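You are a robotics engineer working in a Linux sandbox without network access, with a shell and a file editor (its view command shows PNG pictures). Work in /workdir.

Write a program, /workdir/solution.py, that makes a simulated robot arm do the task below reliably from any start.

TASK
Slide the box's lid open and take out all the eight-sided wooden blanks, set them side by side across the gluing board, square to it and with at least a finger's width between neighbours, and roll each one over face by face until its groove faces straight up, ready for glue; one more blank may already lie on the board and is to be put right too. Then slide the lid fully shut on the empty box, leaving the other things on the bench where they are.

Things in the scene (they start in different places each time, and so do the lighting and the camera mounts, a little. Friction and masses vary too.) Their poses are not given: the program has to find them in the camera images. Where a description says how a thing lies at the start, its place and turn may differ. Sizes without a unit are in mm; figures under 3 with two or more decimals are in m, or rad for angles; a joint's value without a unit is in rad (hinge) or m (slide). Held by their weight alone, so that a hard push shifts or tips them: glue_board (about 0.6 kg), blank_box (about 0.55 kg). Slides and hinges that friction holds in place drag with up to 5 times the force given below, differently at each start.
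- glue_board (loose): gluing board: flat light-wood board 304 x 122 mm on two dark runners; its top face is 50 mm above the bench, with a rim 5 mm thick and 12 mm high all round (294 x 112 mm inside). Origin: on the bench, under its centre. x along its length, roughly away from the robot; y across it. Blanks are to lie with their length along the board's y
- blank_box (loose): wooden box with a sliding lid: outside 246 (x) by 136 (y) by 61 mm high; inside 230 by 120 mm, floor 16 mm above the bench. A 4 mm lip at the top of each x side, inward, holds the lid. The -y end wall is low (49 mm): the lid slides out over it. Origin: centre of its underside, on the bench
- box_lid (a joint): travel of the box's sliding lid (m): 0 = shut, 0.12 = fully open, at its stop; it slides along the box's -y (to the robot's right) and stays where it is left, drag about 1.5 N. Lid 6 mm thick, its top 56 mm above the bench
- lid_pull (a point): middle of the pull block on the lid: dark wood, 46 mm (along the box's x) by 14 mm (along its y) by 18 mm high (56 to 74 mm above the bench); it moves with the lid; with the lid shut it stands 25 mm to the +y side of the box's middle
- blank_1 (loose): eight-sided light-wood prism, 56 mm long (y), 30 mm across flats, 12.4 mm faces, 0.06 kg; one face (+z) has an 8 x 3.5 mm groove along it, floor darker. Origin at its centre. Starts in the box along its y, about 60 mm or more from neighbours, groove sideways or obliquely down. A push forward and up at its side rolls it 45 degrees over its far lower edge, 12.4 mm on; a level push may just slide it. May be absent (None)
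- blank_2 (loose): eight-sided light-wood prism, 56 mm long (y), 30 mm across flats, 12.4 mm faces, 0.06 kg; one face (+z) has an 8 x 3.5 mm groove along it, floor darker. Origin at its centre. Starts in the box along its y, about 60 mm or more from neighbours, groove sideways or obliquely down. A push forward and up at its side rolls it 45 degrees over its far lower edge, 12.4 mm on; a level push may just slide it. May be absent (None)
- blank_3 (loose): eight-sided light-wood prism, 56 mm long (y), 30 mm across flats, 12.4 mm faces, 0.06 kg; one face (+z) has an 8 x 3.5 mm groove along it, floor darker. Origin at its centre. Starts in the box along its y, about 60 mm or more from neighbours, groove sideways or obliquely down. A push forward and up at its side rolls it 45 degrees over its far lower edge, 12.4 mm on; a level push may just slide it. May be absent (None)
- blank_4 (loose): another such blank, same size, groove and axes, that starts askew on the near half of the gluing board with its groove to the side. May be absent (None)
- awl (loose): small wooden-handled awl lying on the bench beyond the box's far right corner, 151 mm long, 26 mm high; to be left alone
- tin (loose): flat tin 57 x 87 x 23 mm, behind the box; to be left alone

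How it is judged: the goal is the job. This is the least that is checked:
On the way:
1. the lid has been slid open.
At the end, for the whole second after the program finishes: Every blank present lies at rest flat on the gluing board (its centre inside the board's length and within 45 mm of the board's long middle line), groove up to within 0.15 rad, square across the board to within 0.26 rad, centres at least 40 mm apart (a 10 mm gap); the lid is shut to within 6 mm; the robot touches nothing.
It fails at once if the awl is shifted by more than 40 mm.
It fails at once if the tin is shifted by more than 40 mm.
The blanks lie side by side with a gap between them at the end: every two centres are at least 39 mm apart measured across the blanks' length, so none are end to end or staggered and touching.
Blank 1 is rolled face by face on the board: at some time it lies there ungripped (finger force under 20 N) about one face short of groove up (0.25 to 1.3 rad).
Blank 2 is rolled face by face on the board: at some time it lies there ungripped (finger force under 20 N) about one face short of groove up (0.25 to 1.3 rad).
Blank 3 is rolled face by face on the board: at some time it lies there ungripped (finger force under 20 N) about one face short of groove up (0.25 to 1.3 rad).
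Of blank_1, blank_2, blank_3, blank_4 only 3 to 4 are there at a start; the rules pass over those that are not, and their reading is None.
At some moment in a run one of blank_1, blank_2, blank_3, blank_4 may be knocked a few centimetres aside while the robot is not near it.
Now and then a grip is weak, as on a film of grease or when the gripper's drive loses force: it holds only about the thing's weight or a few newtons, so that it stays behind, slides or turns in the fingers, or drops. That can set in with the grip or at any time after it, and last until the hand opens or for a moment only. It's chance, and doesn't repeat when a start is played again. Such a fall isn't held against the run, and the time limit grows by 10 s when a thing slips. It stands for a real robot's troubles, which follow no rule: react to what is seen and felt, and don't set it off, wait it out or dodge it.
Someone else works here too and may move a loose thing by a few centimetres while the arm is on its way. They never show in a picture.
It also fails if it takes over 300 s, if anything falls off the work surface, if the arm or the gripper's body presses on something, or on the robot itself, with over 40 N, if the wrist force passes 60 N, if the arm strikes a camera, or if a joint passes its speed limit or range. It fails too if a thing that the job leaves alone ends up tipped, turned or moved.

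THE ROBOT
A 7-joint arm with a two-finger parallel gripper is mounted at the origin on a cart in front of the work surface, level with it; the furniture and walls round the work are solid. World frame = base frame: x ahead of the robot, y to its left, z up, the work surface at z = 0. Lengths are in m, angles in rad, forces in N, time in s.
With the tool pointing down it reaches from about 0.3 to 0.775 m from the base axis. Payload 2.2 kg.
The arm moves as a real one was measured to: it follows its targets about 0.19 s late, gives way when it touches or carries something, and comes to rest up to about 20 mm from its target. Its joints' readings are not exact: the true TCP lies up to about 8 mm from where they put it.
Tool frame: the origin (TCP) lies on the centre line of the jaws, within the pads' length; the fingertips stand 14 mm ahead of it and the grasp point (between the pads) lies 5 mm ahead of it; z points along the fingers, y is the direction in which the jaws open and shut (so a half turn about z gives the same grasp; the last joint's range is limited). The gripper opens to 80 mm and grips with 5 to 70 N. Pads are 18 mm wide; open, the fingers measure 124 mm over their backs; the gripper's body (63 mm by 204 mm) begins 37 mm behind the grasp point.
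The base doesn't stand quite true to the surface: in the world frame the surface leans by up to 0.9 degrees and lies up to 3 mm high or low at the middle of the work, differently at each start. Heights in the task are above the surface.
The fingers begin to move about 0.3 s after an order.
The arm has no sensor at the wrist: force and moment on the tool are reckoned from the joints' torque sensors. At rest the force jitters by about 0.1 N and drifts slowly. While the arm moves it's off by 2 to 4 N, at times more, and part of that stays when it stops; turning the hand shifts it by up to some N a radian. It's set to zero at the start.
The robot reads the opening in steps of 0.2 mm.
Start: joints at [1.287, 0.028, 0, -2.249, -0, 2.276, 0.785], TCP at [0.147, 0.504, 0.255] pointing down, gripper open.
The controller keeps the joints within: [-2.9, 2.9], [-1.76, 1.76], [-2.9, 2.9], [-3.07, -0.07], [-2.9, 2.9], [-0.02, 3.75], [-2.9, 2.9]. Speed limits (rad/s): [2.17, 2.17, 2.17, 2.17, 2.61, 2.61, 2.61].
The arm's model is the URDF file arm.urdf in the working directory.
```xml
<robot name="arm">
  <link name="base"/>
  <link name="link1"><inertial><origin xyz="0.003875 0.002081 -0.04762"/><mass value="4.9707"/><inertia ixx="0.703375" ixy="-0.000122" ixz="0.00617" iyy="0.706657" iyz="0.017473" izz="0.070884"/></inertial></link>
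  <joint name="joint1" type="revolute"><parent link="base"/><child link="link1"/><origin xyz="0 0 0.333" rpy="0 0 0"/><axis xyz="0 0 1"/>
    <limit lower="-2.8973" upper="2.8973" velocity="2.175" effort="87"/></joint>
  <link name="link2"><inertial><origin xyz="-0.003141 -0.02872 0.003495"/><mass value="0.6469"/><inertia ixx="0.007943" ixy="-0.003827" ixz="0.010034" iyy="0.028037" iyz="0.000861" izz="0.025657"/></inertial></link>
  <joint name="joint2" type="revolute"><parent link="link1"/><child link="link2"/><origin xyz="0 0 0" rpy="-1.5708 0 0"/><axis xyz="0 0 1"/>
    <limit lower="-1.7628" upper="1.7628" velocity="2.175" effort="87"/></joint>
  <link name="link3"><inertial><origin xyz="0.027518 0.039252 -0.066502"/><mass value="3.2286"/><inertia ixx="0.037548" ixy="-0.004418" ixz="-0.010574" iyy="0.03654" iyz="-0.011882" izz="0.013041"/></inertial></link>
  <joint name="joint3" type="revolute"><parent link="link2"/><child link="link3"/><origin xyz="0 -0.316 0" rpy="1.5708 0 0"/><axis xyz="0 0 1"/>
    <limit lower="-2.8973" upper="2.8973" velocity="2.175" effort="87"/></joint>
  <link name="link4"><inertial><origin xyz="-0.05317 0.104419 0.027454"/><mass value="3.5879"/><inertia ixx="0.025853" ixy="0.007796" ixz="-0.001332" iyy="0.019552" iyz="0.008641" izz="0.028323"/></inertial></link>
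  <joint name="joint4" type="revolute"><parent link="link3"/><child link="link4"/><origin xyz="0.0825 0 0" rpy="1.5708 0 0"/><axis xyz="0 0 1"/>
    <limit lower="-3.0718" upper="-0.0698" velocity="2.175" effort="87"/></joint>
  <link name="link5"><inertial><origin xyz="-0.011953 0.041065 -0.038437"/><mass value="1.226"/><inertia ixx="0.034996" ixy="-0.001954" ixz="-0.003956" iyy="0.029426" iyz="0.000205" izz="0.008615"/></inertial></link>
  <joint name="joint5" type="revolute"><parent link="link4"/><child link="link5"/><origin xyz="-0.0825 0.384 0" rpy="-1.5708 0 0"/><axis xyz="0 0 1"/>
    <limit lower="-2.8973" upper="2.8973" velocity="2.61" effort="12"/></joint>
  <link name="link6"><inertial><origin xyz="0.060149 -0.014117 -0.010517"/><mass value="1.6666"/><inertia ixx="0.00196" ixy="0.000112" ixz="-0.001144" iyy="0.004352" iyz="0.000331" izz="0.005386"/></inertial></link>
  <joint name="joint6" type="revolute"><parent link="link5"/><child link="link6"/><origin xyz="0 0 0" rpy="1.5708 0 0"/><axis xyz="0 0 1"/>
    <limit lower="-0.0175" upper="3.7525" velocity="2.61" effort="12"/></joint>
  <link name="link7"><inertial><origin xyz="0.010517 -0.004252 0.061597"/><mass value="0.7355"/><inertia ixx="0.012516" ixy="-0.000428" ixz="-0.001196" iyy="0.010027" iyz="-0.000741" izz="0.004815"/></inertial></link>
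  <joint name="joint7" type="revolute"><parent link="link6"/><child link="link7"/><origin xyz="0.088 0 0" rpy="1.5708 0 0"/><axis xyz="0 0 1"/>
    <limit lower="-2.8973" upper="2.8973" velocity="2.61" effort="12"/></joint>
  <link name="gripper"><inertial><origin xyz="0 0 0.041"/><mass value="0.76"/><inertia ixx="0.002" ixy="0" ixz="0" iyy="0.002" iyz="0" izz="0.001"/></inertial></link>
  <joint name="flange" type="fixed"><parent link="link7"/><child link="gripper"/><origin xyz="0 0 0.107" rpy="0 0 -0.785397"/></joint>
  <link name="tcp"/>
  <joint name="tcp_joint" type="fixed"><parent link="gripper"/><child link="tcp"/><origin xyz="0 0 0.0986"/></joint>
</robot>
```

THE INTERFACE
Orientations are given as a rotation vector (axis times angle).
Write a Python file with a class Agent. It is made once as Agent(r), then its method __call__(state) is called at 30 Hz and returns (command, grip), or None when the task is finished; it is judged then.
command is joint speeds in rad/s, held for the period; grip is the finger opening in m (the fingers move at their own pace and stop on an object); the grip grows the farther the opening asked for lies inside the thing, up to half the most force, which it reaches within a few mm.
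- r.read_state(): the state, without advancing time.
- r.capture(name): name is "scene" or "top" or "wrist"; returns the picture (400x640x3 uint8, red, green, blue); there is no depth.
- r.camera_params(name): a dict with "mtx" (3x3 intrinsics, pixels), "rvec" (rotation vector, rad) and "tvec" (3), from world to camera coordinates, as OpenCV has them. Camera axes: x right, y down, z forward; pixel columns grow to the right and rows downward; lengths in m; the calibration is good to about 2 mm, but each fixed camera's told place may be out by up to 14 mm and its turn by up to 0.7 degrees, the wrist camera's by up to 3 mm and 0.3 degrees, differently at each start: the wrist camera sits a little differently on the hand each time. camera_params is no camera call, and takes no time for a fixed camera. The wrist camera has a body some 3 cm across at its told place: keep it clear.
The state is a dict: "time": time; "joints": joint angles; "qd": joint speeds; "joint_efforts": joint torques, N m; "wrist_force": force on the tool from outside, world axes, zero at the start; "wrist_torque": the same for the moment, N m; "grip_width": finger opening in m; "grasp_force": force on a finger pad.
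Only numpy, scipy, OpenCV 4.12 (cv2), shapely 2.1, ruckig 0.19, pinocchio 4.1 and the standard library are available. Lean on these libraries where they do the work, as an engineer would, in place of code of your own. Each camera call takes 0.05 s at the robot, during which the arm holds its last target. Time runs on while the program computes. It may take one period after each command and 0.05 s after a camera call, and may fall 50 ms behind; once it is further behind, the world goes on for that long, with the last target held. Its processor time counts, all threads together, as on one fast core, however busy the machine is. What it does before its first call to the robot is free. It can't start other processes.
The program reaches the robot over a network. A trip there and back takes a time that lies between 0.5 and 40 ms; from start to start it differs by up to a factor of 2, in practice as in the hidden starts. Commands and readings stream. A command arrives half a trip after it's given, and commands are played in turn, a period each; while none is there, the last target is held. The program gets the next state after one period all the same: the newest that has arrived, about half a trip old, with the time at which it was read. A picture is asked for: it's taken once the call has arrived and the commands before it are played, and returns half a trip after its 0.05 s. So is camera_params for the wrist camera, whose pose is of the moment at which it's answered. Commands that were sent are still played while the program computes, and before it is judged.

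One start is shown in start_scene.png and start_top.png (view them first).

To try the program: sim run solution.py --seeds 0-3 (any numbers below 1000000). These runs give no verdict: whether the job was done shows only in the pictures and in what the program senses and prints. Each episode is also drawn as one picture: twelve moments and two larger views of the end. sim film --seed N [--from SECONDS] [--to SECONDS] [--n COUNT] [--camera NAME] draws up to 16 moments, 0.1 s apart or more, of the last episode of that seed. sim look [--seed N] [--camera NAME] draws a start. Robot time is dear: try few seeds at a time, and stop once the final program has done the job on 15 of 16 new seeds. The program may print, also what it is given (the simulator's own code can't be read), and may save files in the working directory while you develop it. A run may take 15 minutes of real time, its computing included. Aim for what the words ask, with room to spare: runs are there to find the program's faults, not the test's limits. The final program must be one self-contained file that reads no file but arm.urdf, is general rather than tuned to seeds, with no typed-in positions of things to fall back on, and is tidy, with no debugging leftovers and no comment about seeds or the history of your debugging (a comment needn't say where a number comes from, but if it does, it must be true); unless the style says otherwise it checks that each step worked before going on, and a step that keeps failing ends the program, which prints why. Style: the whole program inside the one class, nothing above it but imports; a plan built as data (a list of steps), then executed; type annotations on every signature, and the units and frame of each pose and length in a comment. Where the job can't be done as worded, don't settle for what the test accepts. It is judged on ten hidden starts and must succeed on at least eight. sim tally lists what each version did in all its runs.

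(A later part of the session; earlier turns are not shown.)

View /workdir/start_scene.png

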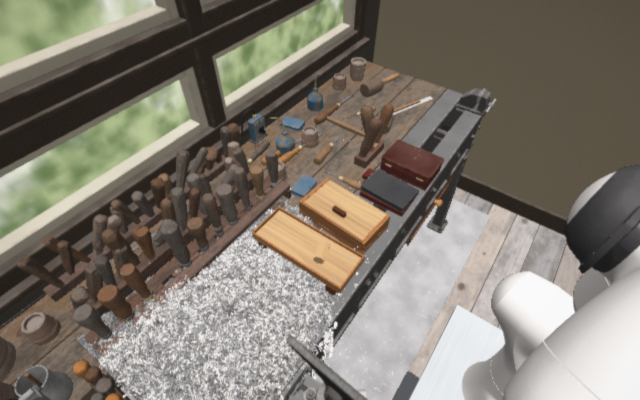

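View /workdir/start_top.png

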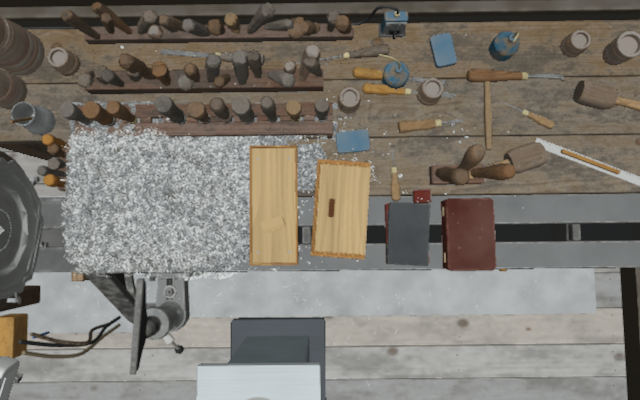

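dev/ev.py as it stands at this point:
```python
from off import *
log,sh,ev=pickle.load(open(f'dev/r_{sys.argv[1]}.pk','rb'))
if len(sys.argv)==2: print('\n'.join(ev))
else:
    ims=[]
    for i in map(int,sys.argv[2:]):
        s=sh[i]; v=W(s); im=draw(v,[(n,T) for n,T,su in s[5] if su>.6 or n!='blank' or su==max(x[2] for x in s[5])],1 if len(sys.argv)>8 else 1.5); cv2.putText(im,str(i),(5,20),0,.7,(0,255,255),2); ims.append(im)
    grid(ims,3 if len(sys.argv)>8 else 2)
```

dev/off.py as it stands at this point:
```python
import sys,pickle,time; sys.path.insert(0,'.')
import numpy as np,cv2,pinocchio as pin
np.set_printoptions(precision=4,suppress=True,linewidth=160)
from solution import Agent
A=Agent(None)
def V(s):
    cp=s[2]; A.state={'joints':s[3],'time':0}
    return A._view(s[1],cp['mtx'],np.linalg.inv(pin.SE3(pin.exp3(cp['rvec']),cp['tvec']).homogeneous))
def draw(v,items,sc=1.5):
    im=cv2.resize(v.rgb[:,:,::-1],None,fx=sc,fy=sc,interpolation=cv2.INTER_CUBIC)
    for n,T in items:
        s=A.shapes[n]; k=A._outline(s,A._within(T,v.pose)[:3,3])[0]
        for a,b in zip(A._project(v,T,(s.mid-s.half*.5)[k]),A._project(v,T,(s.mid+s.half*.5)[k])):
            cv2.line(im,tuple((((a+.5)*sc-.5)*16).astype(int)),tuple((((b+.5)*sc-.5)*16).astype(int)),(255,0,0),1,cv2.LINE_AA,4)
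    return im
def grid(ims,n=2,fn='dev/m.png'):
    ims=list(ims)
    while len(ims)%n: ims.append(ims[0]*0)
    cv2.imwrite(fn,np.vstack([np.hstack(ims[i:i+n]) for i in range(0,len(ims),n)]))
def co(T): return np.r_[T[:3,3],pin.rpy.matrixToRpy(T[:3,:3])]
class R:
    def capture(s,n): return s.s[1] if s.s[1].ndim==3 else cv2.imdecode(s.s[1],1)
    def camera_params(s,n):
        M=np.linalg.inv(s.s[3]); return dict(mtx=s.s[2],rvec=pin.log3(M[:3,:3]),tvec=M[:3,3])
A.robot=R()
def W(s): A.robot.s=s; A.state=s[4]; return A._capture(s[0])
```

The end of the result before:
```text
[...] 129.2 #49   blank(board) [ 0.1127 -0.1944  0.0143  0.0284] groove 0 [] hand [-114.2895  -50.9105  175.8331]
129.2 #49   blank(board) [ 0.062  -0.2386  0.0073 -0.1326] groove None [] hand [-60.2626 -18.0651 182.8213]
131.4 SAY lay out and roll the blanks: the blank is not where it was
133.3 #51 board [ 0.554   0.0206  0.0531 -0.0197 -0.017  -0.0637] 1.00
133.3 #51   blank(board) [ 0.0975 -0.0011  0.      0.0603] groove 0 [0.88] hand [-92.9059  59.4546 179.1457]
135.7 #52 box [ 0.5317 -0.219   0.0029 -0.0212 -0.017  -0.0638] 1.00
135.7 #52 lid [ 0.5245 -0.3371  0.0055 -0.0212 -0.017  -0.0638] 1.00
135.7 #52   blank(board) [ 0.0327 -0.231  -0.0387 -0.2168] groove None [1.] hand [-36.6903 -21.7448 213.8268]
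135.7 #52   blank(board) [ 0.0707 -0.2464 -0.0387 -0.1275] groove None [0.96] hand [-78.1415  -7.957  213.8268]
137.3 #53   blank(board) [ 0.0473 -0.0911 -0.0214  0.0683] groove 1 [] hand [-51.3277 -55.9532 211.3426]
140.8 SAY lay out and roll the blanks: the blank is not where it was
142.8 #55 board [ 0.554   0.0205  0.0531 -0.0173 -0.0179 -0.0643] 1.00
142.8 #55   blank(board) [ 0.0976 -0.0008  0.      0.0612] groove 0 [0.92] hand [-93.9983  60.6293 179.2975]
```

```bash
cd /workdir && python dev/ev.py 147201 17 18 25 38 39 48 && cp dev/m.png dev/m2.png; python dev/ev.py 173990 25 26 27 35 43 44
```

View /workdir/dev/m2.png

View /workdir/dev/m.png

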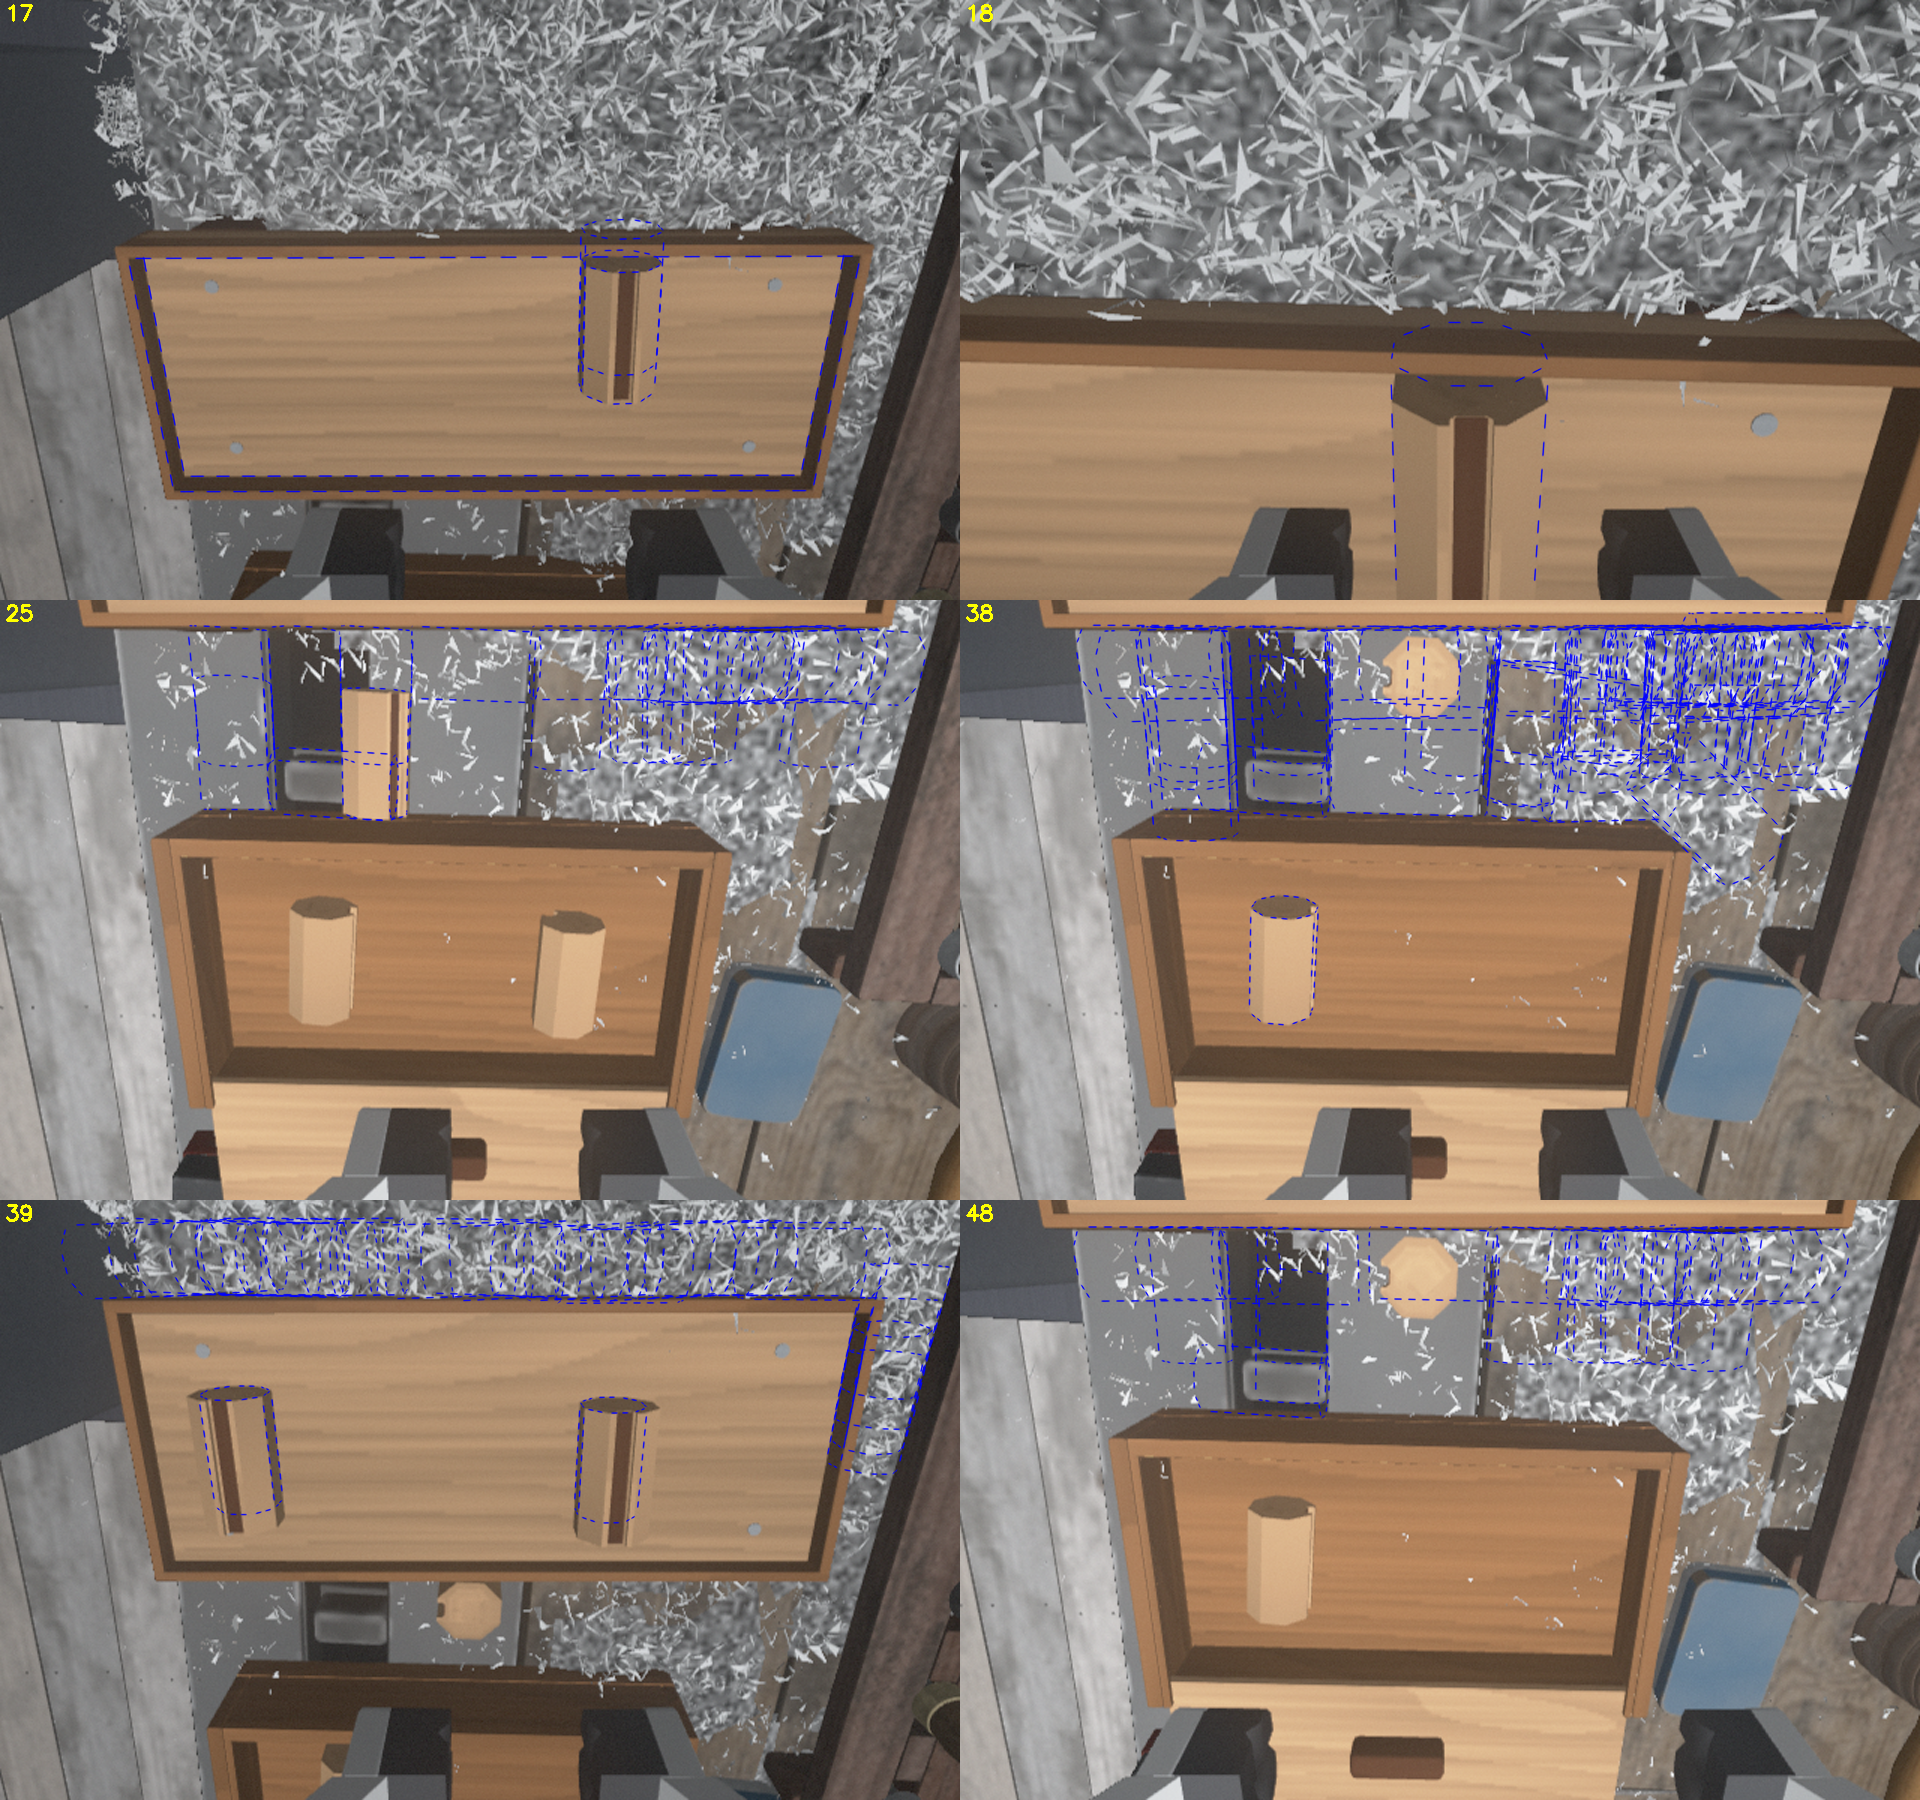

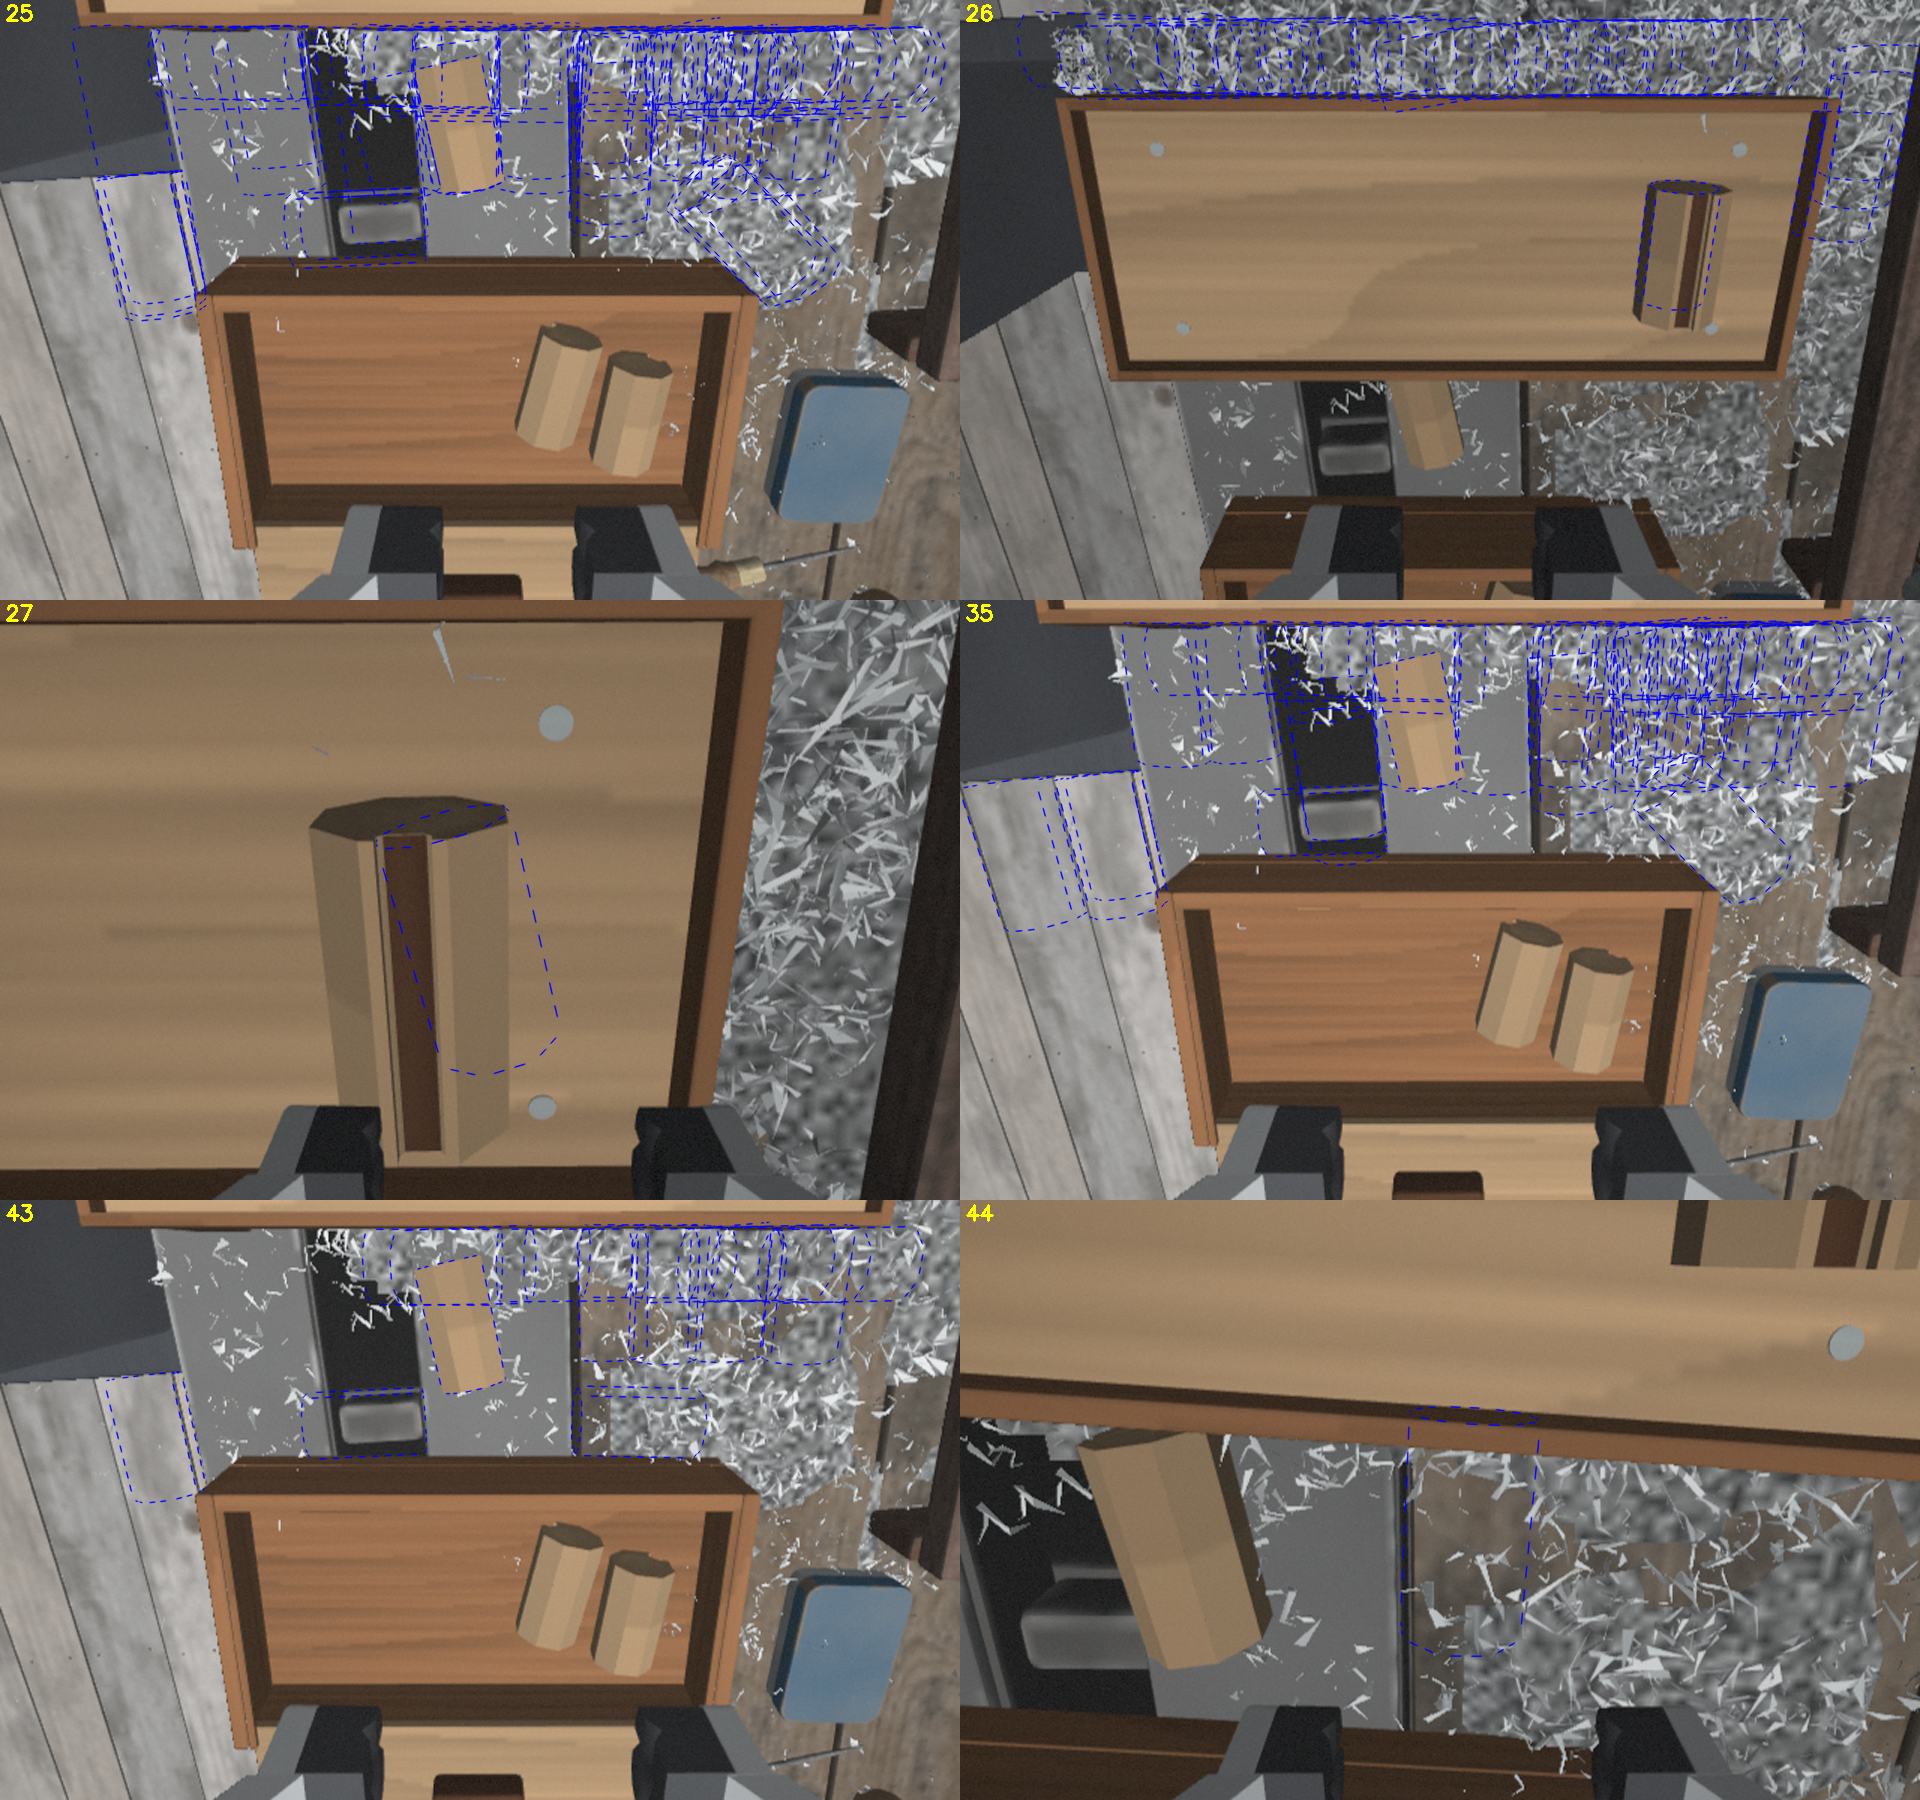

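```bash
cd /workdir && cat > dev/t10.py <<'E'
from off import *
import glob
for fn in sorted(glob.glob('dev/r_*.pk')+glob.glob('dev/old/r_*.pk')):
  log,sh,ev=pickle.load(open(fn,'rb')); bw=[];ww=[];w2=[]
  for i,s in enumerate(sh):
    if not s[5]: continue
    v=W(s)
    if s[5][0][0]=='board' and A._hand()[2,3]>.2:
      T=s[5][0][1]; pts=np.array([(x,y,0) for x in np.linspace(-.13,.13,9) for y in (-.03,0,.03)])
      c=np.median(A._sample(v.channels['colour'],A._project(v,T,pts)[None])[0],0); bw.append(c[0]-c[2])
    B=[x for x in s[5] if x[0]=='blank' and x[2]>.85]
    for _,P,su in B:
      tops=np.array([np.median(A._face_colours(v,P,f,(-0.003, 0, 0.003), np.linspace(-0.022, 0.022, 9),[.015]),0) for f in (-1,0,1)]); t=tops[tops[:,1].argmax()]
      ww.append(t[0]-t[2]); w2.append((tops[:,0]-tops[:,2]).min())
  print(fn,'board',np.percentile(bw,[0,100]),'blank',np.percentile(ww,[0,2,50,98,100]),np.percentile(w2,[0,2,50]))
E
python dev/t10.py; python dev/ev.py 160788 39 40 43 44
```

View /workdir/dev/m.png

```text
dev/old/r_140470.pk board [0.3852 0.3943] blank [0.3893 0.3894 0.3946 0.4056 0.4063] [0.3787 0.3791 0.3868]
Traceback (most recent call last):
  File "/workdir/dev/t10.py", line 15, in <module>
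    print(fn,'board',np.percentile(bw,[0,100]),'blank',np.percentile(ww,[0,2,50,98,100]),np.percentile(w2,[0,2,50]))
                                                       ~~~~~~~~~~~~~^^^^^^^^^^^^^^^^^^^^
IndexError: index -1 is out of bounds for axis 0 with size 0
```

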